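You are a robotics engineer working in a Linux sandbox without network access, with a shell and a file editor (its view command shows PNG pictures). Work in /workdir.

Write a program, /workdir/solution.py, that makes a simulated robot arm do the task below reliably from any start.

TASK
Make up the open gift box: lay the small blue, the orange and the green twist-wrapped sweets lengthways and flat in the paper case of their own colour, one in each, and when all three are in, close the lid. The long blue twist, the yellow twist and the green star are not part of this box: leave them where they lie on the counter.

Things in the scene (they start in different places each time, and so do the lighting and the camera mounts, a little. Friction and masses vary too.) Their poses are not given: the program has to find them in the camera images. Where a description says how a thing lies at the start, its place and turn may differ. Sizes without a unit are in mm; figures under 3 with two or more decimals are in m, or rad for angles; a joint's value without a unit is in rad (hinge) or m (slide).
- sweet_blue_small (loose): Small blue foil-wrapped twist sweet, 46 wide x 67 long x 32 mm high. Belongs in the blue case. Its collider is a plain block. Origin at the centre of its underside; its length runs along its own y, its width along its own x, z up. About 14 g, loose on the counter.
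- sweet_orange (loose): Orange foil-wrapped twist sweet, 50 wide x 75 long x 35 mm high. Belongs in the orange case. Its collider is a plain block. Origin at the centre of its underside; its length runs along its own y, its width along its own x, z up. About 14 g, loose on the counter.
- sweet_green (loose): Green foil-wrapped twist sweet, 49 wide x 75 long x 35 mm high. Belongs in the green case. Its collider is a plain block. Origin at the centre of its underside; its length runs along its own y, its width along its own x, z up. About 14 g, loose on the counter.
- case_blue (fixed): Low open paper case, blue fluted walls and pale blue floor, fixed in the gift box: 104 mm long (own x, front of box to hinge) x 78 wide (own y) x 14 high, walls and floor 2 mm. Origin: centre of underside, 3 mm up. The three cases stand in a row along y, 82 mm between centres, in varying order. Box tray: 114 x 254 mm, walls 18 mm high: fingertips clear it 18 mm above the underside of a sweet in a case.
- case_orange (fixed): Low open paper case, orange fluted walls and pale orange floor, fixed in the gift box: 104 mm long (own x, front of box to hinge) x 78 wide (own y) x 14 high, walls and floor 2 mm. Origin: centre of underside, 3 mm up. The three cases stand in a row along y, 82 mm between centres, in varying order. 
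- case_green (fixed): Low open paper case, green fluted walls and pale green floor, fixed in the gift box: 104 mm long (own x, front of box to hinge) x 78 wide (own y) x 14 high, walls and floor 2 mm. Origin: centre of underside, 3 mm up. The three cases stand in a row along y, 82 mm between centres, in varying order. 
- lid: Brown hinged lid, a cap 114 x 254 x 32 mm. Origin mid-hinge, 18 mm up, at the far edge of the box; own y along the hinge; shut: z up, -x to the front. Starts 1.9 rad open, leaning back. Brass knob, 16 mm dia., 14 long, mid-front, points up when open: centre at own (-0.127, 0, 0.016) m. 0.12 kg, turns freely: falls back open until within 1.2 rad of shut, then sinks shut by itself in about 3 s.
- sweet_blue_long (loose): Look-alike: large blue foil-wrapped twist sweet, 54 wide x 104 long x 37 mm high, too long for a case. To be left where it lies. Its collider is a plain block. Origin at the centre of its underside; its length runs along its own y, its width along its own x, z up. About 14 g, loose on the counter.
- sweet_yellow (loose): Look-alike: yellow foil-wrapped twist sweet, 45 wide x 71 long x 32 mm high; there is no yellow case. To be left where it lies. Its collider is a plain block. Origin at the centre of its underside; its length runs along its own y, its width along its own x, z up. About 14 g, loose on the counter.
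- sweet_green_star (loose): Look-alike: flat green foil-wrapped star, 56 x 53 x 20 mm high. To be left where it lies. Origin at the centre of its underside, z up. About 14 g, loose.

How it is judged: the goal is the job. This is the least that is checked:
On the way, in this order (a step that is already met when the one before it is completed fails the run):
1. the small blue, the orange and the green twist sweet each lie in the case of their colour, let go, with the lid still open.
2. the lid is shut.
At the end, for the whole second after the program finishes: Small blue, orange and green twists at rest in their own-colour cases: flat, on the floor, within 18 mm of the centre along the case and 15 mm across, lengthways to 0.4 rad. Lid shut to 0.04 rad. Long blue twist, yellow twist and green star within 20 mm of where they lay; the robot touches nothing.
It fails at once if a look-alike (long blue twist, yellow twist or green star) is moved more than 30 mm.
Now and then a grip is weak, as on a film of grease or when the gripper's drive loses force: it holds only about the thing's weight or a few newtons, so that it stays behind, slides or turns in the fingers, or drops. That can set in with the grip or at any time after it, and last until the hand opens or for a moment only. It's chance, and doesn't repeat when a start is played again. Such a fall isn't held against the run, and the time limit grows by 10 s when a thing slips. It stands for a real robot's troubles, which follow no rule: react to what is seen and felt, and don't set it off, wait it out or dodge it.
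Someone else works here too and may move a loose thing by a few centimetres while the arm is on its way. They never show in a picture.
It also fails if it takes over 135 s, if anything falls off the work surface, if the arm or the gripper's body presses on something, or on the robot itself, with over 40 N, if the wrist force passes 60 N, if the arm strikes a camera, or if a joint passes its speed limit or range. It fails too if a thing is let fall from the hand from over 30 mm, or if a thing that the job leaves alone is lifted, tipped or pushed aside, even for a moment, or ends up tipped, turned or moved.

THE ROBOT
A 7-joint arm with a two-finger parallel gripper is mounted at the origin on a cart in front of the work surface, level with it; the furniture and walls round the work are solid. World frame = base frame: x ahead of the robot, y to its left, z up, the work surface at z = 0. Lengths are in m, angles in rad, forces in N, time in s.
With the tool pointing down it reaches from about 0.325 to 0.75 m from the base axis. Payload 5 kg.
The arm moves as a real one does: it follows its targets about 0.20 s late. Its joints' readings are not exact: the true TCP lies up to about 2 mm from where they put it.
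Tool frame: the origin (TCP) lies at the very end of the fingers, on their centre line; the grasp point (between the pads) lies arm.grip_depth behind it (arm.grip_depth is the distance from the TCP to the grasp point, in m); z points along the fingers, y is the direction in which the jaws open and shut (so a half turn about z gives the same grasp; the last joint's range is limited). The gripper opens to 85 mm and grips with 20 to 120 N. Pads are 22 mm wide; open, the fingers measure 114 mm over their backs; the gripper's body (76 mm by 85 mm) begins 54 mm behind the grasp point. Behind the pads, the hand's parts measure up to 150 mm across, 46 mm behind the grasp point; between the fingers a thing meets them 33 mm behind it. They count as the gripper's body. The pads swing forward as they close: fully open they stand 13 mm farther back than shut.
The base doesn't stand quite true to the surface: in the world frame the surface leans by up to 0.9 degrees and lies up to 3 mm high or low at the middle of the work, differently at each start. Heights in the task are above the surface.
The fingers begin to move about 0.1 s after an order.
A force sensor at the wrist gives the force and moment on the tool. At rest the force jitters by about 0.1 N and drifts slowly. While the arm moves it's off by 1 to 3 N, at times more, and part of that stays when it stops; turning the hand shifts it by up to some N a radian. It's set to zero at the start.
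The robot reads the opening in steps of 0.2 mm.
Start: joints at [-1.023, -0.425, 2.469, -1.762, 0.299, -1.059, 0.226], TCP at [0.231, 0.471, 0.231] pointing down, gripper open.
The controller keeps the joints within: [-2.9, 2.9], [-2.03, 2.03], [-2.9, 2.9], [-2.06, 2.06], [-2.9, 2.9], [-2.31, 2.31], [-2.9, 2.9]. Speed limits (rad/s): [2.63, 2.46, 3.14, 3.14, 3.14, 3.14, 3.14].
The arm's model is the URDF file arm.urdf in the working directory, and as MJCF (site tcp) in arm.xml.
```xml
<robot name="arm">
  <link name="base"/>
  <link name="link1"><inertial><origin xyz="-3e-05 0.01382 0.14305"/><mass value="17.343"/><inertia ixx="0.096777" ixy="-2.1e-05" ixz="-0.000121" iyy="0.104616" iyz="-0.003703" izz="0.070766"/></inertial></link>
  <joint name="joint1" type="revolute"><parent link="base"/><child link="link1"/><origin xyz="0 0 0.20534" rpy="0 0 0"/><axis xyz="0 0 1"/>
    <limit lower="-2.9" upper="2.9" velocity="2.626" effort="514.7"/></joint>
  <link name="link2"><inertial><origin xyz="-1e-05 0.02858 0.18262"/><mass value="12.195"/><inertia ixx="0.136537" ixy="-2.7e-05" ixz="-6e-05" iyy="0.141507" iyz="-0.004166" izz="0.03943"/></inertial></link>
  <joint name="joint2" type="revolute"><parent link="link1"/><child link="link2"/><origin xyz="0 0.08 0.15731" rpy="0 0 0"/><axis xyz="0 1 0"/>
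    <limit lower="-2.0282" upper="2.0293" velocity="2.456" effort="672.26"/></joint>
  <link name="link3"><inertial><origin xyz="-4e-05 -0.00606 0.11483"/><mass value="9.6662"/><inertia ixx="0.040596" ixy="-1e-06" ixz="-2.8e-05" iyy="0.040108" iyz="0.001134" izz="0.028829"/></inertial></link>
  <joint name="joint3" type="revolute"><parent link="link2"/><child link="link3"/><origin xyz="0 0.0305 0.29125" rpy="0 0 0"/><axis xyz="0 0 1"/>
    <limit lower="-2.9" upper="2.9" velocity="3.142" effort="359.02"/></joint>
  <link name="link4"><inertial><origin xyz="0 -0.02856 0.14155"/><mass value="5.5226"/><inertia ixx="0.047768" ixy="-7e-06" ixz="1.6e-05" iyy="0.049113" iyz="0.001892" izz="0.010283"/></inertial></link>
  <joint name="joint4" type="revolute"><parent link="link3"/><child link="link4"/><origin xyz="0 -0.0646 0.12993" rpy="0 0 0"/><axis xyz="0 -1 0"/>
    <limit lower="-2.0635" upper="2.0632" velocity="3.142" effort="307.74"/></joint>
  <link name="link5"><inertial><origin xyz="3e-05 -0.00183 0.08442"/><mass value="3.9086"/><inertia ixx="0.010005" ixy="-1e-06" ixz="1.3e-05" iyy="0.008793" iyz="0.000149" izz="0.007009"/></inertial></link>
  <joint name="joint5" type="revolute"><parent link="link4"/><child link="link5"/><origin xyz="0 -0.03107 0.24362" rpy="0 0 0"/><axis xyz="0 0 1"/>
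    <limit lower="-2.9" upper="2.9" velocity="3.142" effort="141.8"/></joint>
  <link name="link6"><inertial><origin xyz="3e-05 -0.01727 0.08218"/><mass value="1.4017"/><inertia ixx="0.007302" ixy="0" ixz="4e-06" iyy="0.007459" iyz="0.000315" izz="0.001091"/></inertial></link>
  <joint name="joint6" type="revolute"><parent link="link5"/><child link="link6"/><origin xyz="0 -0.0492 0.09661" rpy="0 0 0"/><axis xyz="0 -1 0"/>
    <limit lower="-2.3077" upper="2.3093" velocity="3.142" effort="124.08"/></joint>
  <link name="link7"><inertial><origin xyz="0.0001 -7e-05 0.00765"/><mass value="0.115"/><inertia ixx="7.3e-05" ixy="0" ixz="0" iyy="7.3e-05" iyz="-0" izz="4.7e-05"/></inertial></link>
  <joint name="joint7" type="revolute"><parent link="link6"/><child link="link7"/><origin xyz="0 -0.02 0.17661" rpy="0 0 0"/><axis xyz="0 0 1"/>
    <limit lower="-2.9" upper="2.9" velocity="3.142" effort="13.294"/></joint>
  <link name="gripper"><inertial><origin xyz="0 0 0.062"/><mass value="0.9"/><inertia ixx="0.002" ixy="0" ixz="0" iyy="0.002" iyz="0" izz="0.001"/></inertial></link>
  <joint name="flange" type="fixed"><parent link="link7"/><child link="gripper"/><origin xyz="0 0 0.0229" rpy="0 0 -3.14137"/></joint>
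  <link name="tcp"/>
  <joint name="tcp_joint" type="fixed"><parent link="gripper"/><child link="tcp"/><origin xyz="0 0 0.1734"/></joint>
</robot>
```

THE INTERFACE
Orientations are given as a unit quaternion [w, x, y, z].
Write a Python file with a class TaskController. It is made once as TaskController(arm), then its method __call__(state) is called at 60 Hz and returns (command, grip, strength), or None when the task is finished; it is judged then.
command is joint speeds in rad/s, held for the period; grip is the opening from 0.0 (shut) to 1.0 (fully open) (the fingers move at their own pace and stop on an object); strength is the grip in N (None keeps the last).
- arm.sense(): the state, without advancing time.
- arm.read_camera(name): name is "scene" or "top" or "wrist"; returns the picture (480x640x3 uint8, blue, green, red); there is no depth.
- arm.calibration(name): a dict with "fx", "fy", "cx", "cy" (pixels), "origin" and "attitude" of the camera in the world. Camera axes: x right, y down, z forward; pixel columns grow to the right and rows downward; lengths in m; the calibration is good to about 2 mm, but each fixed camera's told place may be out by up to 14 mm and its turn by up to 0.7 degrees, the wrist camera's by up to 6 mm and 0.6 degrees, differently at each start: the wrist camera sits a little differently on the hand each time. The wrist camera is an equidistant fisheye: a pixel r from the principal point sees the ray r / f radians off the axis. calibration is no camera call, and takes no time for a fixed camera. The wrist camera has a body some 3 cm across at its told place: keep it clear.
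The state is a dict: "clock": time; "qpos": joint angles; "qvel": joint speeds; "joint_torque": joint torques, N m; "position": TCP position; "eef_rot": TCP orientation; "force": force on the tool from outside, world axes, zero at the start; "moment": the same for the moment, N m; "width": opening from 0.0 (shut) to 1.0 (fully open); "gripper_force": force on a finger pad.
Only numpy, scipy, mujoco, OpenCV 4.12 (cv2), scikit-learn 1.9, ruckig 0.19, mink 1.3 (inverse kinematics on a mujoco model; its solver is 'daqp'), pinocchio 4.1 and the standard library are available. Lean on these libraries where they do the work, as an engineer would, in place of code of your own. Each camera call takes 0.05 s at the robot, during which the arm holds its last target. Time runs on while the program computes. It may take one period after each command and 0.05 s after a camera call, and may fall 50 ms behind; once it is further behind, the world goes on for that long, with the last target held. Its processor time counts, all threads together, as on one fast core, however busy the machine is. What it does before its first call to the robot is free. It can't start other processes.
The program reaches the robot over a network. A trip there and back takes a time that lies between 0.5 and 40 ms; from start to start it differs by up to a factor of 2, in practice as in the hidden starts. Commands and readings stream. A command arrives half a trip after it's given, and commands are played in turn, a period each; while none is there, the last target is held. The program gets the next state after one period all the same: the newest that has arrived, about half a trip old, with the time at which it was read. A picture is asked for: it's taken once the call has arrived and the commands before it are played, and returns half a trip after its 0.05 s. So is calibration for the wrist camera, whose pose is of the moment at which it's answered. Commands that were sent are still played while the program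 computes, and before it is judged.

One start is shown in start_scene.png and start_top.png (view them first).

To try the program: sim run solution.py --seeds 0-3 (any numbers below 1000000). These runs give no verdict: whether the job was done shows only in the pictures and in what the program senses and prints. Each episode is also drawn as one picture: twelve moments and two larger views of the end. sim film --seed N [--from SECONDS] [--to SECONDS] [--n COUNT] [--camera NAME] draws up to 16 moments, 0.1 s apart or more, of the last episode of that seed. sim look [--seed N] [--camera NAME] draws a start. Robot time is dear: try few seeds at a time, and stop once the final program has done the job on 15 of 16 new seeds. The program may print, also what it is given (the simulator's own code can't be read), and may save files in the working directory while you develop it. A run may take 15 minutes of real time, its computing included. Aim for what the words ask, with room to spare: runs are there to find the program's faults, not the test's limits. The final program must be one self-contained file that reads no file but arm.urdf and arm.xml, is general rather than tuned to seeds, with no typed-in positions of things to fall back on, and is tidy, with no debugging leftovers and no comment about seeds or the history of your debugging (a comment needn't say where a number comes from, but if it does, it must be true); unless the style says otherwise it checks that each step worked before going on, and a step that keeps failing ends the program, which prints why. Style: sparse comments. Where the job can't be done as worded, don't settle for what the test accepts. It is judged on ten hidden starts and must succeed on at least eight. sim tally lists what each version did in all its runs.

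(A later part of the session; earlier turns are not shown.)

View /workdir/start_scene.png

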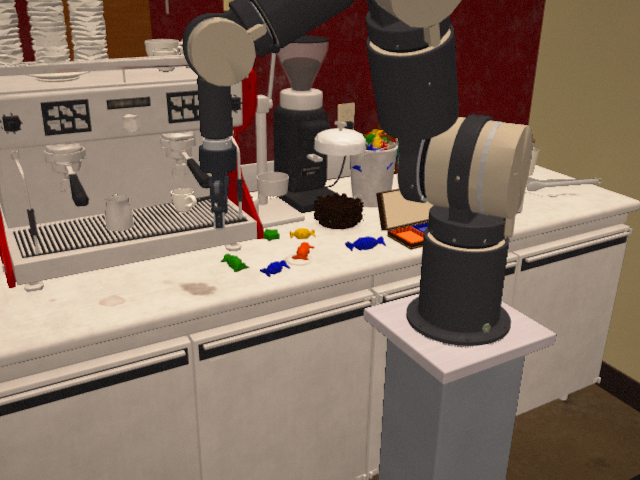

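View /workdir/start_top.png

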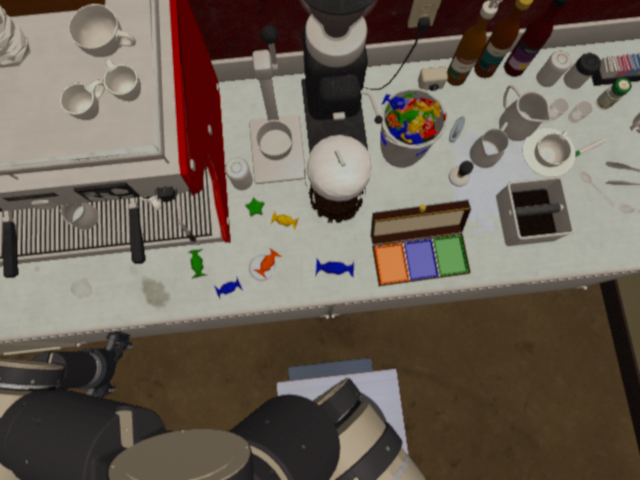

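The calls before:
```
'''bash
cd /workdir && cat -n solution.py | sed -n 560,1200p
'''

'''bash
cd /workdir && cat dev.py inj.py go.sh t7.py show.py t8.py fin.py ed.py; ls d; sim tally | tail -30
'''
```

```text
   560	                raise Retry("a move is out of reach")
   561	        return knots
   562	
   563	    def line(self, q, goal):
   564	        return self.through(q, np.linspace(self.pose(q)[0], goal, 5)[1:])
   565	
   566	    def sweep(self, q0, q1, shun):
   567	        """Knots of a clear curve between two postures, if it can be not over the shunned points."""
   568	        p0, p1 = self.pose(q0)[0], self.pose(q1)[0]
   569	        count = int(max(np.linalg.norm(p1 - p0) / 0.025, np.abs(q1 - q0).max() / 0.2)) + 5
   570	        u = np.linspace(0, 1, count)[:, None]
   571	        needed = min(0.0, self.slack(q0), self.slack(q1)) - 0.05
   572	        options = []
   573	        for dx, dy, lift, early in itertools.product(
   574	                (0, -0.05, 0.05, -0.1, 0.1, -0.17, -0.26), (0, -0.14, 0.14), (0, 0.12), (0, -1, 1)):
   575	            bend = np.array([dx, dy, lift])
   576	            curve = p0 + u * (p1 - p0) + 2 * u * (1 - u) * bend
   577	            cost = np.linalg.norm(bend * [1, 1, 3]) + 0.15 * abs(early)
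   578	            for point in shun:
   579	                cost += 2 * np.mean(np.clip(1 - np.hypot(*(curve - point)[:, :2].T) / 0.07, 0, 1))
   580	            if shun:
   581	                cost += 40 * np.mean(np.maximum(0, WORK_LOW[0] + 0.07 - curve[:, 0]))
   582	            options.append((cost, (curve, u + early * u * (1 - u))))
   583	
   584	        def judge(curve, blend):
   585	            knots = q0 + blend * (q1 - q0)
   586	            least = 1.0
   587	            for i in sorted(range(1, count - 1), key=lambda i: i % 4):
   588	                q = self.solve(knots[i], curve[i], self.pose(knots[i])[1])
   589	                slack = self.slack(q)
   590	                if slack < needed:
   591	                    return None
   592	                knots[i] = q
   593	                least = min(least, slack + abs(2 * u[i, 0] - 1) ** 3)
   594	            return 0.4 * (1 - least), knots
   595	
   596	        return self.best(options, judge)
   597	
   598	    def route(self, q0, q1, shun=()):
   599	        """One curve, or else two that meet over the open middle of the counter."""
   600	        direct = self.sweep(q0, q1, shun)
   601	        if direct is not None:
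   602	            return [direct]
   603	        height = max(self.pose(q0)[0][2], self.pose(q1)[0][2])
   604	        for lift, hub, share in itertools.product((0, 0.08), HUBS, (0.5, 0.0, 1.0)):
   605	            between = q0 + share * (q1 - q0)
   606	            q = self.solve(between, np.append(hub, height + lift), self.pose(between)[1])
   607	            if self.slack(q) > 0.5:
   608	                first = self.sweep(q0, q, shun)
   609	                second = None if first is None else self.sweep(q, q1, shun)
   610	                if second is not None:
   611	                    return [first, second]
   612	        raise Retry("no clear way was found")
   613	
   614	
   615	class TaskController:
   616	    def __init__(self, arm):
   617	        self.arm = arm
   618	        self.planner = Planner()
   619	        self.job = self.run()
   620	        self.state = self.target = None
   621	        self.gap = MAX_GAP
   622	        self.surface = np.zeros(3)  # z at the origin and the slopes along x and y
   623	        self.lens = self.mount = self.box = None
   624	        self.sweets = {}
   625	
   626	    def __call__(self, state):
   627	        self.state = state
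   628	        if self.target is None:
   629	            self.target = np.array(state["qpos"])
   630	        try:
   631	            target = next(self.job)
   632	        except StopIteration:
   633	            return None
   634	        speeds = np.clip((target - self.target) / DT, -1.2 * JOINT_SPEEDS, 1.2 * JOINT_SPEEDS)
   635	        self.target = self.target + speeds * DT
   636	        return speeds, self.gap / MAX_GAP, GRIP_FORCE
   637	
   638	    def say(self, text):
   639	        print(f"{self.state['clock']:6.1f} s  {text}")
   640	
   641	    # Motion. These generators yield one joint target per period.
   642	
   643	    def opening(self):
   644	        return self.state["width"] * MAX_GAP
   645	
   646	    def hold(self, seconds):
   647	        for _ in range(round(seconds / DT)):
   648	            yield self.target
   649	
   650	    def settle(self):
   651	        for _ in range(60):
   652	            if np.abs(self.state["qpos"] - self.target).max() < 0.002:
   653	                return
   654	            yield self.target
   655	
   656	    def follow(self, knots, speed, span=None, shortest=0.2):
   657	        """Runs through the knots; with a span, stops if a sweet that wide leaves the hand."""
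   658	        path = CubicSpline(np.linspace(0, 1, len(knots)), knots)
   659	        length = np.linalg.norm(np.diff([self.planner.pose(q)[0] for q in knots], axis=0), axis=1).sum()
   660	        steepest = np.abs(path(np.linspace(0, 1, 40), 1)).max(0) + 1e-6
   661	        rate = min(speed / (length + 1e-6), (JOINT_SPEEDS / steepest).min(), 1 / shortest)
   662	        timing, order, now = ruckig.Ruckig(1, DT), ruckig.InputParameter(1), ruckig.OutputParameter(1)
   663	        order.current_position, order.target_position = [0.0], [1.0]
   664	        order.max_velocity, order.max_acceleration, order.max_jerk = [rate], [rate / 0.3], [rate / 0.04]
   665	        limit, lost, running = np.linalg.norm(self.state["force"]) + 12, False, True
   666	        while running:
   667	            running = timing.update(order, now) == ruckig.Result.Working
   668	            now.pass_to_input(order)
   669	            yield path(min(now.new_position[0], 1.0))
   670	            if np.linalg.norm(self.state["force"]) > limit:
   671	                yield from self.yield_to_contact()
   672	                raise Retry("the hand met something")
   673	            if span and self.opening() < span - 0.006:
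   674	                lost = True
   675	                order.control_interface = ruckig.ControlInterface.Velocity
   676	        if lost:
   677	            raise Retry("the sweet slipped out")
   678	
   679	    def yield_to_contact(self, back=0.0):
   680	        """Drops the target's lead over the arm, which is what presses."""
   681	        target = self.state["qpos"] + back
   682	        for _ in range(6):
   683	            yield target
   684	
   685	    def line(self, goal, speed, span=None):
   686	        yield from self.follow(self.planner.line(self.target, goal), speed, span)
   687	
   688	    def travel(self, q):
   689	        if np.abs(q - self.target).max() > 0.002:
   690	            self.planner.set_scene(self.surface, self.box, self.sweets)
   691	            self.planner.set_hand(self.gap)
   692	            for knots in self.planner.route(self.target, q):
   693	                yield from self.follow(knots, 0.4, shortest=0.55)
   694	
   695	    def jaws(self, gap):
   696	        self.gap = gap
   697	        yield from self.hold(0.2)
   698	        for _ in range(20):
   699	            before = self.opening()
   700	            yield from self.hold(0.1)
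   701	            if abs(self.opening() - before) < 0.0005:
   702	                return
   703	
   704	    def feel_down(self, depth, span, push):
   705	        """Creeps down until the held sweet is felt to rest, or is gone, or the depth is reached."""
   706	        start = self.target
   707	        way = self.planner.line(start, self.planner.pose(start)[0] - depth * UP)[-1] - start
   708	        free = self.state["force"][2]
   709	        for share in np.arange(0, 1, 0.0035 * DT / depth):
   710	            yield start + share * way
   711	            if self.state["force"][2] > free + push:
   712	                yield from self.yield_to_contact(-0.0006 / depth * way)
   713	                return
   714	            if self.opening() < span - 0.006:
   715	                return
   716	
   717	    # Seeing.
   718	
   719	    def snap(self):
   720	        yield from self.settle()
   721	        image = self.arm.read_camera("wrist")
   722	        state = self.arm.sense()
   723	        hand = np.array(state["position"]), from_quat(state["eef_rot"])
   724	        return View(image, self.lens, hand, state["width"] * MAX_GAP).mounted(self.mount)
   725	
   726	    def level(self, point):
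   727	        return self.surface[0] + point[:2] @ self.surface[1:]
   728	
   729	    def rest_level(self, point):
   730	        return self.level(point) + CASE_FLOOR * self.box.covers(point)
   731	
   732	    def spot(self, view, around, radius):
   733	        """The sweets round a point, each placed at the height of its own centre."""
   734	        chart = Chart(view, self.surface, around[2] - self.level(around),
   735	                      np.maximum(around[:2] - radius, WORK_LOW),
   736	                      np.minimum(around[:2] + radius, WORK_HIGH), radius / 150)
   737	        return chart.sweets(self.box)
   738	
   739	    def note(self, view, found):
   740	        """Records the sweets that were wholly in sight and returns their names."""
   741	        found = {name: sweet for name, sweet in found.items() if sweet.whole}
   742	        for name, twin in TWINS.items():
   743	            # Part of a look-alike, seen through glare, must not pass for the wanted sweet.
   744	            if name in found and name in self.sweets and twin in self.sweets and twin not in found:
   745	                away = [np.hypot(*(found[name].centre - self.sweets[n].centre)[:2]) for n in (twin, name)]
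   746	                if away[0] < min(0.025, away[1]):
   747	                    del found[name]
   748	        for name, sweet in found.items():
   749	            z = self.rest_level(sweet.centre) + SIZES[name][2] / 2
   750	            sight = sweet.centre - view.origin
   751	            self.sweets[name] = Sweet(view.origin + sight * (z - view.origin[2]) / sight[2], sweet.yaw)
   752	        return set(found)
   753	
   754	    def look(self, around, radius=0.15):
   755	        """Updates the sweets that lie round a point and returns their names."""
   756	        view = yield from self.snap()
   757	        around = np.append(around[:2], self.rest_level(around) + 0.017)
   758	        return self.note(view, self.spot(view, around, radius))
   759	
   760	    def viewpoint(self, point, height, yaw=None):
   761	        """A clear posture from which the wrist camera has the point in sight."""
   762	        self.planner.set_scene(self.surface, self.box, self.sweets)
   763	        self.planner.set_hand(MAX_GAP)
   764	        if yaw is None:
   765	            turn = self.planner.pose(self.target)[1]
   766	            yaw = np.arctan2(turn[1, 0], turn[0, 0])
   767	        options = []
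   768	        for turned, tilt, back in itertools.product(np.arange(-5, 7) * np.pi / 6, TILTS[:4], (0, 0.05, 0.1)):
   769	            turn = hand_down(yaw + turned, tilt)
   770	            pos = np.array([point[0] - back, point[1], 0]) - turn @ [0.035, 0, height]
   771	            options.append((abs(turned) + 2 * abs(tilt) + 10 * back, (pos, turn, (), SWIVELS[:3])))
   772	        q = self.planner.best(options, self.planner.station)
   773	        if q is None:
   774	            raise Retry("there is no clear viewpoint")
   775	        return q
   776	
   777	    def overview(self):
   778	        view = View(self.arm.read_camera("top"), self.arm.calibration("top"))
   779	        chart = Chart(view, self.surface, CASE_RIM)
   780	        cases = chart.cases()
   781	        if len(cases) < 3:
   782	            raise Retry("the top camera does not show all three cases")
   783	        self.box = box_from_cases(cases)
   784	        self.note(view, chart.sweets(self.box))
   785	        yield self.target
   786	
   787	    def unfold(self):
   788	        """Notes the camera's told mount and changes from the start posture to the working one."""
   789	        self.lens = self.arm.calibration("wrist")
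   790	        pos, turn = self.state["position"], from_quat(self.state["eef_rot"])
   791	        self.mount = (self.lens["origin"] - pos) @ turn, turn.T @ from_quat(self.lens["attitude"])
   792	        self.planner.model.geom("camera").pos = self.mount[0]
   793	        ready = self.planner.reach(READY, hand_down(0.3), SWIVELS[0])
   794	        yield from self.follow(np.linspace(self.target, ready, 12), 0.5)
   795	
   796	    def survey(self, height):
   797	        """Wrist pictures along the counter fix the camera's mount, the surface and the box."""
   798	        left = max([sweet.centre[1] for sweet in self.sweets.values()], default=0.0)
   799	        stops = np.linspace([0.46, min(left - 0.05, 0.28), 0], self.box.to_world([-0.02, 0, 0]), 4)
   800	        views = []
   801	        for point, yaw in zip([*stops, self.box.origin], (0.3, -1.2, 0.0, -0.3, -1.6)):
   802	            yield from self.travel(self.viewpoint(point, height, yaw))
   803	            views.append((yield from self.snap()))
   804	        self.calibrate(views)
   805	
   806	    def calibrate(self, views):
   807	        known = self.mount, self.box, pad_outline(views), views[0].gap
   808	        mount = adjust(*known)[0]
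   809	        charts = [Chart(view.mounted(mount), self.surface, CASE_RIM) for view in views]
   810	        cases = [(chart.view, *case) for chart in charts for case in chart.cases().items()]
   811	        if len({name for _, name, _ in cases}) < 2:
   812	            raise Retry("the wrist camera does not find the cases")
   813	        box = adjust(*known, cases)[2]
   814	        found = [(chart.view, chart.sweets(box)) for chart in charts]
   815	        sweets = [(view, name, sweet.centre) for view, seen in found
   816	                  for name, sweet in seen.items() if sweet.whole]
   817	        self.mount, self.surface, self.box = adjust(*known, cases, sweets)
   818	        for view, seen in found:
   819	            self.note(view, seen)
   820	
   821	    def search(self, name):
   822	        """Looks for a sweet where it was last known, then all along the counter."""
   823	        self.gap = MAX_GAP
   824	        last = [self.sweets[name].centre] if name in self.sweets else []
   825	        others = [np.array([0.47, y, 0.0]) for y in (-0.3, -0.1, 0.1, 0.3)]
   826	        others.sort(key=lambda point: np.linalg.norm(point - self.state["position"]))
   827	        for point in last + others:
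   828	            yield from self.travel(self.viewpoint(point, 0.17))
   829	            if name in (yield from self.look(point, 0.25)):
   830	                return
   831	        raise Retry("it is nowhere to be seen")
   832	
   833	    # Handling the sweets.
   834	
   835	    def plan_grasp(self, name, like=None):
   836	        """The best clear grasp, or one in the style of like if that is still clear."""
   837	        sweet = self.sweets[name]
   838	        width, length, height = SIZES[name]
   839	        self.planner.set_scene(self.surface, self.box, self.sweets, name)
< truncated lines 281-341 >
...sp = grasp, self.plan_grasp(name, grasp)
   901	            moved, turned = np.linalg.norm(grasp.pos - old.pos), np.abs(grasp.q - old.q).max()
   902	            if height == LOW_HOVER and moved < 0.004 and turned < 0.1:
   903	                return grasp
   904	            steady = moved < 0.015 and turned < 0.25 and not blind
   905	            if height == LOW_HOVER and not steady:
   906	                yield from self.line(old.pos + HOVER * UP, 0.15)
   907	            height = LOW_HOVER if steady else HOVER
   908	        raise Retry("it does not hold still")
   909	
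   910	    def pick(self, name):
   911	        grasp = yield from self.approach(name)
   912	        self.gap = grasp.gap
   913	        above = self.planner.solve(grasp.q, grasp.pos + 0.75 * LOW_HOVER * UP, grasp.rot)
   914	        yield from self.follow([self.target, above], 0.08)
   915	        yield from self.line(grasp.pos, 0.05)
   916	        yield from self.settle()
   917	        # The pads swing forward as they close; rising a little spares the sweet their push.
   918	        start, way = self.target, self.planner.line(self.target, grasp.pos + 0.0025 * UP)[-1] - self.target
   919	        for gap in np.arange(grasp.gap, grasp.span - 0.004, -0.03 * DT):
   920	            self.gap = gap
   921	            yield start + way * np.clip((grasp.span + 0.005 - gap) / 0.009, 0, 1)
   922	        yield from self.jaws(0.0)
   923	        if abs(self.opening() - grasp.span) > 0.005:
   924	            problem = f"the jaws closed to {1000 * self.opening():.0f} mm"
   925	            yield from self.jaws(grasp.gap)
   926	            raise Retry(problem)
   927	        aside = self.way_out(name, grasp)
   928	        if aside.any():
   929	            yield from self.line(grasp.pos + 0.004 * UP, 0.03, grasp.span)
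   930	            yield from self.line(grasp.pos + aside + 0.005 * UP, 0.04, grasp.span)
   931	        yield from self.line(grasp.pos + aside + HOVER * UP, 0.12, grasp.span)
   932	        return grasp
   933	
   934	    def way_out(self, name, grasp):
   935	        """The sideways move, if any, that frees the held sweet from an overhang before the lift."""
   936	        self.planner.set_hand(grasp.span, grasp.load(name))
   937	
   938	        def merit(aside):
   939	            slacks = [self.planner.slack(self.planner.solve(grasp.q, grasp.pos + aside + z * UP, grasp.rot))
   940	                      for z in (0.02, 0.04, HOVER)]
   941	            return min(0.3, *slacks) - 8 * np.linalg.norm(aside)
   942	
   943	        asides = [step * rot("z", k * np.pi / 4)[:, 0] for step in (0.008, 0.016) for k in range(8)]
   944	        if self.box.covers(grasp.sweet.centre, 0.06) or merit(np.zeros(3)) > 0.1:
   945	            return np.zeros(3)
   946	        return max([np.zeros(3), *asides], key=merit)
   947	
   948	    def case_spots(self, name):
   949	        """Costs, places and turns at which a sweet may be laid in its case."""
   950	        centre, turn = self.box.case(name, 0), rot("z", self.box.yaw)
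   951	        inward = -self.box.slots[name]
   952	        return [(cost, centre + turn @ [dx, dy * inward, 0], self.box.yaw + flip)
   953	                for cost, dx, dy in ((0, 0, 0), (0.4, -0.005, 0), (0.4, 0, 0.005))
   954	                for flip in (0, np.pi)]
   955	
   956	    def counter_spots(self, name):
   957	        """Free places on the counter where a sweet may be set down to be gripped anew."""
   958	        spots = []
   959	        for x, y in itertools.product((0.41, 0.44, 0.47), np.arange(-0.1, 0.3, 0.04)):
   960	            point = np.array([x, y, 0.0])
   961	            room = min([np.hypot(*(sweet.centre - point)[:2]) - SIZES[other][1] / 2
   962	                        for other, sweet in self.sweets.items() if other != name], default=1.0)
   963	            if room > 0.05 and not self.box.covers(point, 0.08):
   964	                cost = 30 * max(0.0, 0.08 - room) + 10 * (x - 0.41) + 3 * abs(y - 0.1)
   965	                spots += [(cost, point, yaw) for yaw in np.arange(8) * np.pi / 4]
   966	        return spots
   967	
   968	    def plan_put(self, name, grasp, spots):
   969	        """The cost of the best spot and the joints at which the held sweet rests there, or None."""
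   970	        self.planner.set_hand(grasp.release_gap())
   971	        options = []
   972	        for cost, point, yaw in spots:
   973	            centre = np.append(point[:2], self.rest_level(point) + SIZES[name][2] / 2)
   974	            turn = rot("z", yaw - grasp.sweet.yaw) @ grasp.rot
   975	            options.append((cost, (cost, centre - turn @ grasp.inside(), turn)))
   976	
   977	        def judge(cost, pos, turn):
   978	            verdict = self.planner.station(pos, turn, LIFTS, SWIVELS[:5])
   979	            if not verdict:
   980	                return None
   981	            extra = verdict[0] / 2 + 0.08 * abs(verdict[1][6] - grasp.q[6])
   982	            return extra, (cost + extra, verdict[1])
   983	
   984	        return self.planner.best(options, judge)
   985	
   986	    def place(self, name, grasp):
   987	        """Lays the held sweet in its case or, if this grasp has no room there, on the counter."""
   988	        self.planner.set_scene(self.surface, self.box, self.sweets, name)
   989	        plan = (self.plan_put(name, grasp, self.case_spots(name))
   990	                or self.plan_put(name, grasp, self.counter_spots(name)))
   991	        if not plan:
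   992	            raise Retry("there is no room to put it down")
   993	        pos, turn = self.planner.pose(plan[1])
   994	        above = self.planner.solve(plan[1], pos + HOVER * UP, turn)
   995	        self.planner.set_hand(grasp.span, grasp.load(name))
   996	        shun = [sweet.centre for other, sweet in self.sweets.items() if other != name]
   997	        for knots in self.planner.route(self.target, above, shun):
   998	            yield from self.follow(knots, 0.3, grasp.span)
   999	
  1000	        # A sweet that has shifted in the fingers, or lay on a rim, hangs low and is pressed level.
  1001	        view = yield from self.snap()
  1002	        expected = view.hand[0] + view.hand[1] @ grasp.inside()
  1003	        held = self.spot(view, expected, 0.08).get(name)
  1004	        askew = (not held or np.hypot(*(held.centre - expected)[:2]) > 0.005
  1005	                 or self.box.covers(grasp.sweet.centre, 0.03))
  1006	        clearance, push = (0.022, 5.0) if askew else (0.009, 1.5)
  1007	        yield from self.line(pos + clearance * UP, 0.08, grasp.span)
  1008	        yield from self.settle()
  1009	        yield from self.feel_down(clearance + 0.002, grasp.span, push)
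  1010	        centre = pos + turn @ grasp.inside()
  1011	        yield from self.jaws(grasp.release_gap())
  1012	        along = turn @ grasp.load(name)[2][:, 0]
  1013	        self.sweets[name] = Sweet(centre, np.arctan2(along[1], along[0]))
  1014	        yield from self.line(pos + HOVER * UP, 0.12)
  1015	        self.gap = min(grasp.span + 0.025, MAX_GAP)
  1016	        if name not in (yield from self.look(centre)):
  1017	            raise Retry("it is not seen where it was put")
  1018	
  1019	    def in_case(self, name):
  1020	        if name not in self.sweets:
  1021	            return False
  1022	        sweet = self.sweets[name]
  1023	        width, length, _ = SIZES[name]
  1024	        off = np.abs(self.box.to_local(sweet.centre) - self.box.to_local(self.box.case(name, 0)))
  1025	        reach = np.abs(rot("z", sweet.yaw - self.box.yaw)[:2, :2]) @ [length / 2, width / 2]
  1026	        return (off[:2] + reach < CASE_HALF - 0.004).all()
  1027	
  1028	    def back_off(self, name):
  1029	        """Leaves the hand empty and above everything on the counter."""
  1030	        yield from self.hold(0.4)
  1031	        pos = self.planner.pose(self.target)[0]
  1032	        if self.gap == 0 and self.opening() > 0.02:
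  1033	            span = self.opening()
  1034	            drop = pos[2] - self.rest_level(pos) - 0.012
  1035	            yield from self.feel_down(max(drop, 0.001), span, 1.5)
  1036	            yield from self.jaws(min(span + 0.012, MAX_GAP))
  1037	        if self.gap == 0 and name in self.sweets:
  1038	            self.sweets[name] = replace(self.sweets[name], centre=np.append(pos[:2], 0.017))
  1039	        top = self.rest_level(pos) + 0.02 + HOVER
  1040	        if self.planner.pose(self.target)[0][2] < top - 0.01:
  1041	            yield from self.line(np.append(pos[:2], top), 0.1)
  1042	
  1043	    def pack(self, name):
  1044	        known = name in self.sweets
  1045	        for _ in range(TRIES):
  1046	            try:
  1047	                if not known:
  1048	                    yield from self.back_off(name)
  1049	                    yield from self.search(name)
  1050	                if not self.in_case(name):
  1051	                    yield from self.place(name, (yield from self.pick(name)))
  1052	                if self.in_case(name):
  1053	                    self.say(f"the {name} sweet is in its case")
  1054	                    return
  1055	                self.say(f"{name} sweet: to be gripped anew")
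  1056	                known = True
  1057	            except Retry as problem:
  1058	                self.say(f"{name} sweet: {problem}")
  1059	                known = False
  1060	        yield from self.back_off(name)
  1061	        raise Failure(f"the {name} sweet was not packed in {TRIES} tries")
  1062	
  1063	    def inspect(self):
  1064	        """Names of the sweets that are not seen to lie well in their cases."""
  1065	        self.gap = MAX_GAP
  1066	        unseen = set(WANTED)
  1067	        for point in [self.box.origin] + [self.box.case(name, 0) for name in WANTED]:
  1068	            yield from self.travel(self.viewpoint(point, 0.16))
  1069	            unseen -= yield from self.look(self.box.origin, 0.2)
  1070	            if not unseen:
  1071	                break
  1072	        for name in unseen:
  1073	            del self.sweets[name]
  1074	        return [name for name in WANTED if not self.in_case(name)]
  1075	
  1076	    # The lid.
  1077	
  1078	    def push_lid(self):
  1079	        """Draws the lid forward with shut fingers, past where it sinks by itself.
  1080	
  1081	        The fingers follow the arc of its top edge; sliding along the edge would jam it.
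  1082	        """
  1083	        edge = np.array([self.box.on_lid([-2 * TRAY_HALF[0], 0, LID_THICK], angle)
  1084	                         for angle in np.linspace(LID_OPEN + 0.11, LID_RELEASE, 9)])
  1085	        self.gap = 0.0
  1086	        self.planner.set_scene(self.surface, self.box, self.sweets)
  1087	        self.planner.set_hand(0.0)
  1088	        options = []
  1089	        for side, yaw, lean in itertools.product(
  1090	                (-0.04, 0.04, -0.07, 0.07, -0.105, 0.105), (0, np.pi), (0, 0.2, 0.4)):
  1091	            turn = rot("yz", [-lean, self.box.yaw])
  1092	            pos = edge[0] + turn @ [PAD_HALF, side, -0.013]
  1093	            options.append((5 * abs(side) + 2 * lean, (pos, turn @ hand_down(yaw))))
  1094	        beyond = edge[-1] - edge[0] + 0.05 * UP
  1095	
  1096	        def judge(pos, turn):
  1097	            verdict = self.planner.station(pos, turn, (*LIFTS, beyond), SWIVELS[:3])
  1098	            return verdict and (verdict[0] + 0.2 * abs(verdict[1][6] - self.target[6]), verdict[1])
  1099	
  1100	        q = self.planner.best(options, judge)
  1101	        if q is None:
  1102	            raise Retry("there is no room behind the lid")
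  1103	        pos, turn = self.planner.pose(q)
  1104	        yield from self.travel(self.planner.solve(q, pos + HOVER * UP, turn))
  1105	        yield from self.line(pos, 0.08)
  1106	        yield from self.settle()
  1107	        yield from self.follow(self.planner.through(self.target, pos + edge[1:] - edge[0]), 0.05)
  1108	        yield from self.settle()
  1109	        yield from self.line(pos + beyond, 0.1)
  1110	
  1111	    def lid_angle(self):
  1112	        """The angle at which the lid's knob is seen; infinite unless it is nearly shut."""
  1113	        view = yield from self.snap()
  1114	        shut = self.box.on_lid(KNOB, 0)
  1115	        chart = Chart(view, self.surface, shut[2] - self.level(shut), shut[:2] - 0.04, shut[:2] + 0.04, 0.0005)
  1116	        brass = chart.morph(chart.masks["yellow"], cv2.MORPH_OPEN, 0.005)
  1117	        angles = np.arange(-0.1, 0.3, 0.005)
  1118	        track = view.project(np.array([self.box.on_lid(KNOB, angle) for angle in angles]))
  1119	        for blob, length, _ in chart.blobs(brass, 0.0001):
  1120	            misses = np.linalg.norm(track - view.project(blob.centre), axis=1)
  1121	            if length < 0.035 and misses.min() < 8:
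  1122	                return angles[misses.argmin()]
  1123	        return np.inf
  1124	
  1125	    def close_lid(self):
  1126	        for _ in range(3):
  1127	            try:
  1128	                yield from self.push_lid()
  1129	                self.gap = MAX_GAP
  1130	                beside = self.box.to_world([-0.09, 0.17, 0])
  1131	                yield from self.travel(self.viewpoint(beside, 0.18, self.box.yaw))
  1132	                for _ in range(8):
  1133	                    yield from self.hold(0.4)
  1134	                    if (yield from self.lid_angle()) < 0.035:
  1135	                        return
  1136	                raise Retry("it is not seen to be shut")
  1137	            except Retry as problem:
  1138	                self.say(f"lid: {problem}")
  1139	                pos = self.planner.pose(self.target)[0]
  1140	                yield from self.line(np.append(pos[:2], max(pos[2], 0.17)), 0.05)
  1141	        raise Failure("the lid was not shut in 3 tries")
  1142	
  1143	    def run(self):
  1144	        try:
  1145	            yield from self.overview()
  1146	            yield from self.unfold()
  1147	            try:
  1148	                yield from self.survey(0.2)
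  1149	            except Retry as problem:
  1150	                self.say(f"survey: {problem}")
  1151	                yield from self.survey(0.17)
  1152	            todo = sorted(WANTED, key=lambda n: self.sweets[n].centre[1] if n in self.sweets else 1)
  1153	            for _ in range(3):
  1154	                for name in todo:
  1155	                    yield from self.pack(name)
  1156	                todo = yield from self.inspect()
  1157	                if not todo:
  1158	                    break
  1159	            else:
  1160	                raise Failure(f"not seen to lie well in the box: {', '.join(todo)}")
  1161	            yield from self.close_lid()
  1162	            self.say("done: three sweets packed and the lid shut")
  1163	        except (Failure, Retry) as reason:
  1164	            self.say(f"giving up: {reason}")
  1165	        yield from self.hold(0.3)
```

```text

import pickle as _pk, glob as _gl, os as _os
_Base = TaskController
class TaskController(_Base):
    def __init__(s, arm):
        super().__init__(arm); s.log=[]; s.views=[]; s.tag=None
    def __call__(s, st):
        s.log.append((st['clock'],*st['position'],*st['force'],st['width']*.085,st['gripper_force'],s.gap))
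        return super().__call__(st)
    def dump(s):
        if s.tag is None: s.tag='d/r_%.4f_%.4f.pkl'%tuple(s.arm.calibration('top')['origin'][:2]); print('LOG',s.tag)
        _pk.dump(dict(log=np.array(s.log),views=s.views,lens=s.lens,mount=s.mount,surface=s.surface,box=vars(s.box) if s.box else None),open(s.tag,'wb'))
    def snap(s):
        v=yield from super().snap(); s.views.append((s.state['clock'],v.image,v.hand,v.gap)); return v
    def survey(s,h):
        yield from super().survey(h); np.set_printoptions(precision=4,suppress=True)
        s.say(f'surface {s.surface} mount {s.mount[0]} box {s.box.origin} {s.box.yaw:.3f} {list(s.sweets)}')
    def pick(s,n):
        g=yield from super().pick(n); s.say(f'picked {n} {g.sweet.centre} {wrap(g.sweet.yaw,np.pi):.2f} {g.style} w {s.opening():.4f}'); s.g=g; return g
    def feel_down(s,d,sp,pu):
        z=s.state['position'][2]; k=len(s.log); r=yield from super().feel_down(d,sp,pu); z1=s.state['position'][2]
        yield from s.hold(.2); F=np.array(s.log[k:])[:,6]
        s.say(f'feel planned {1000*(d-.002):.0f} got {1000*(z-z1):.1f} peak {F.max()-F[0]:.1f} grip {s.state["gripper_force"]:.0f}'); return r
    def in_case(s,n):
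        r=super().in_case(n)
        if n in s.sweets and s.box.covers(s.sweets[n].centre):
            w=s.sweets[n]; t=f'   {n} off {1000*(s.box.to_local(w.centre)-s.box.to_local(s.box.case(n,0)))[:2].round(4)} yaw {wrap(w.yaw-s.box.yaw,np.pi):.2f}'
            if t!=getattr(s,'last',''): print(t)
            s.last=t
        return r
    def run(s):
        yield from super().run()
        s.dump()
    def say(s,t):
        super().say(t); s.dump()
    def lid_angle(s):
        a=yield from super().lid_angle(); print(f'   lid {a:.3f}'); return a
    def way_out(s,n,g):
        a=super().way_out(n,g)
        if a.any(): print('   aside',a)
        return a
    def spot(s,view,around,radius):
        r=super().spot(view,around,radius)
        if radius==.08: print('   held',{k:(1000*(v.centre-around)@view.hand[1]).round(1) for k,v in r.items()})
        return r

_B2 = TaskController
class TaskController(_B2):
    n=0; until=0; armed=None
    def pick(s,name):
        s.n+=1
        s.armed={1:'box',3:'mid',5:'lift'}.get(s.n)
        return (yield from super().pick(name))
    def __call__(s,st):
        out=super().__call__(st)
        if out is None: return None
        p=st['position']
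        if s.armed and s.gap==0 and st['gripper_force']>2:
            if (s.armed=='lift' and p[2]>.03) or (s.armed=='mid' and p[2]>.07 and p[1]<0.04) or (s.armed=='box' and p[2]>.07 and s.box.covers(p,-.01)):
                print('   INJECT',s.armed,round(st['clock'],1),p); s.armed=None; s.until=st['clock']+.2; s.w=st['width']+.04
        return (out[0],s.w,out[2]) if st['clock']<s.until else out
cat solution.py dev.py > run_dev.py; sim run run_dev.py --seeds $1
from solution import *
import pickle,sys
np.set_printoptions(precision=3,suppress=True,linewidth=150)
D=pickle.load(open(sys.argv[1],'rb'));box=Box(**D['box']);out=[]
for i in eval(sys.argv[2]):
    t,im,hand,gap=D['views'][i];v=View(im,D['lens'],hand,gap).mounted(D['mount'])
    a=hand[0]+hand[1][:,2]*(hand[0][2]-.02)/-hand[1][2,2];a[2]=.02
    h=float(sys.argv[3]) if len(sys.argv)>3 else .017
    ch=Chart(v,D['surface'],h,a[:2]-.15,a[:2]+.15,.001);o=(ch.bgr*200).clip(0,255).astype('u1');o[ch.fringe]//=2
    for c in ch.masks:
        m=ch.masks[c] if c=="yellow" else ch.without_case(ch.masks[c]&~ch.behind_lid(box),c,box)[0]
        print(i,c,[(round(l*1e3),round(w*1e3),b.whole) for b,l,w in ch.blobs(m,.0004)])
        cv2.drawContours(o,cv2.findContours(m.astype('u1'),cv2.RETR_LIST,1)[0],-1,(255,0,255))
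    print({k:(s.centre,round(s.yaw,2),s.whole) for k,s in ch.sweets(box).items()})
    out.append(np.vstack([im,cv2.resize(o[::-1,::-1],(640,640))]))
cv2.imwrite('m.png',np.hstack(out))
import pickle,sys,cv2,numpy as np
D=pickle.load(open(sys.argv[1],'rb'));V=D['views'];idx=eval(sys.argv[2]) if len(sys.argv)>2 else range(len(V))
w=[]
for i in idx:
    im=V[i][1].copy();cv2.putText(im,f'{i} t={V[i][0]:.1f}',(5,470),0,.8,(0,255,255),2);w.append(im)
n=3 if len(w)<=9 else 5
while len(w)%n: w.append(w[0]*0)
m=np.vstack([np.hstack(w[i:i+n]) for i in range(0,len(w),n)]);cv2.imwrite('m.png',cv2.resize(m,None,fx=3/n,fy=3/n,interpolation=cv2.INTER_AREA))
from solution import *
import pickle,sys,glob
np.set_printoptions(precision=1,suppress=True,linewidth=150)
for f in sys.argv[1:]:
  D=pickle.load(open(f,'rb'));c=TaskController(None);c.box=box=Box(**D['box']);c.surface=D['surface'];print(f)
  for i,(t,im,hand,gap) in enumerate(D['views']):
    if i<3 or gap<.0745 and i>4 and abs(gap-.062)>.006 and gap<.07: continue
    v=View(im,D['lens'],hand,gap).mounted(D['mount']);c.sweets={}
    a=box.origin+[0,0,.022];n=c.note(v,c.spot(v,a,.2));o=[]
    for k in WANTED:
        if k in n and box.covers(c.sweets[k].centre):
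            w=c.sweets[k];o.append(f'{k} {1000*(box.to_local(w.centre)-box.to_local(box.case(k,0)))[:2]} {wrap(w.yaw-box.yaw,np.pi):.2f} {c.in_case(k)}')
    if o: print('  ',i,round(t,1),round(gap,3),' | '.join(o))
import pickle,glob,cv2,numpy as np,os
w=[]
for f in sorted(glob.glob('d/r_*'),key=os.path.getmtime):
    V=pickle.load(open(f,'rb'))['views'];k=max(i for i in range(1,len(V)) if V[i][0]-V[i-1][0]>7.5)
    a=np.hstack([V[k-1][1][40:340,120:520],cv2.resize(V[-1][1][:300,240:],(400,300))[:,200:]]);cv2.putText(a,f[4:18],(5,290),0,.6,(0,255,255),2);w.append(a)
while len(w)%3: w.append(w[0]*0)
cv2.imwrite('m.png',np.vstack([np.hstack(w[i:i+3]) for i in range(0,len(w),3)]))
s=open('solution.py').read()
def R(a,b):
    global s
    assert s.count(a)==1,(s.count(a),a)
    s=s.replace(a,b)
def B(a,b,new):
    global s
    i=s.index(a);j=s.index(b,i);s=s[:i]+new+s[j:]
def W(): open('solution.py','w').write(s)
orthos.pkl
p0_0.pkl
p0_1.pkl
p1_1.pkl
p1_tmp.pkl
p2_0.pkl
r_0.2131_-0.0216.pkl
r_0.2155_0.0266.pkl
r_0.2208_0.0036.pkl
r_0.2237_0.0093.pkl
r_0.2237_0.0384.pkl
versions 1-1: 2 runs
version 2, probe1.py: 1 runs, on seeds 0; peak wrist force 61 N, highest fall 0 mm, largest shift of a thing to be left alone 0 mm
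version 3, probe1.py: 1 runs, on seeds 0; peak wrist force 17 N, highest fall 0 mm, largest shift of a thing to be left alone 0 mm
version 4, probe2.py: 1 runs, on seeds 0; peak wrist force 1 N, highest fall 0 mm, largest shift of a thing to be left alone 0 mm
version 5, run_dev.py: 1 runs, on seeds 0; peak wrist force 59 N, highest fall 0 mm, largest shift of a thing to be left alone 0 mm
version 6, run_dev.py: 1 runs, on seeds 0; peak wrist force 1 N, highest fall 0 mm, largest shift of a thing to be left alone 0 mm
version 7, run_dev.py: 1 runs, on seeds 0; peak wrist force 21 N, highest fall 0 mm, largest shift of a thing to be left alone 0 mm
version 8, run_dev.py: 1 runs, on seeds 1; peak wrist force 14 N, highest fall 0 mm, largest shift of a thing to be left alone 0 mm
version 9, run_dev.py: 1 runs, on seeds 1; peak wrist force 16 N, highest fall 0 mm, largest shift of a thing to be left alone 0 mm
version 10, run_dev.py: 4 runs, on seeds 102,116,133,145; peak wrist force 23 N, highest fall 3 mm, largest shift of a thing to be left alone 0 mm
version 11, run_dev.py: 6 runs, on seeds 2-5,102,155; peak wrist force 27 N, highest fall 0 mm, largest shift of a thing to be left alone 0 mm
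version 12, run_dev.py: 10 runs, on seeds 107,147,1000-1007; peak wrist force 20 N, highest fall 0 mm, largest shift of a thing to be left alone 0 mm
version 13, run_inj.py: 3 runs, on seeds 1003,1005-1006; peak wrist force 27 N, highest fall 37 mm, largest shift of a thing to be left alone 0 mm
The program as it stands hasn't run.
```

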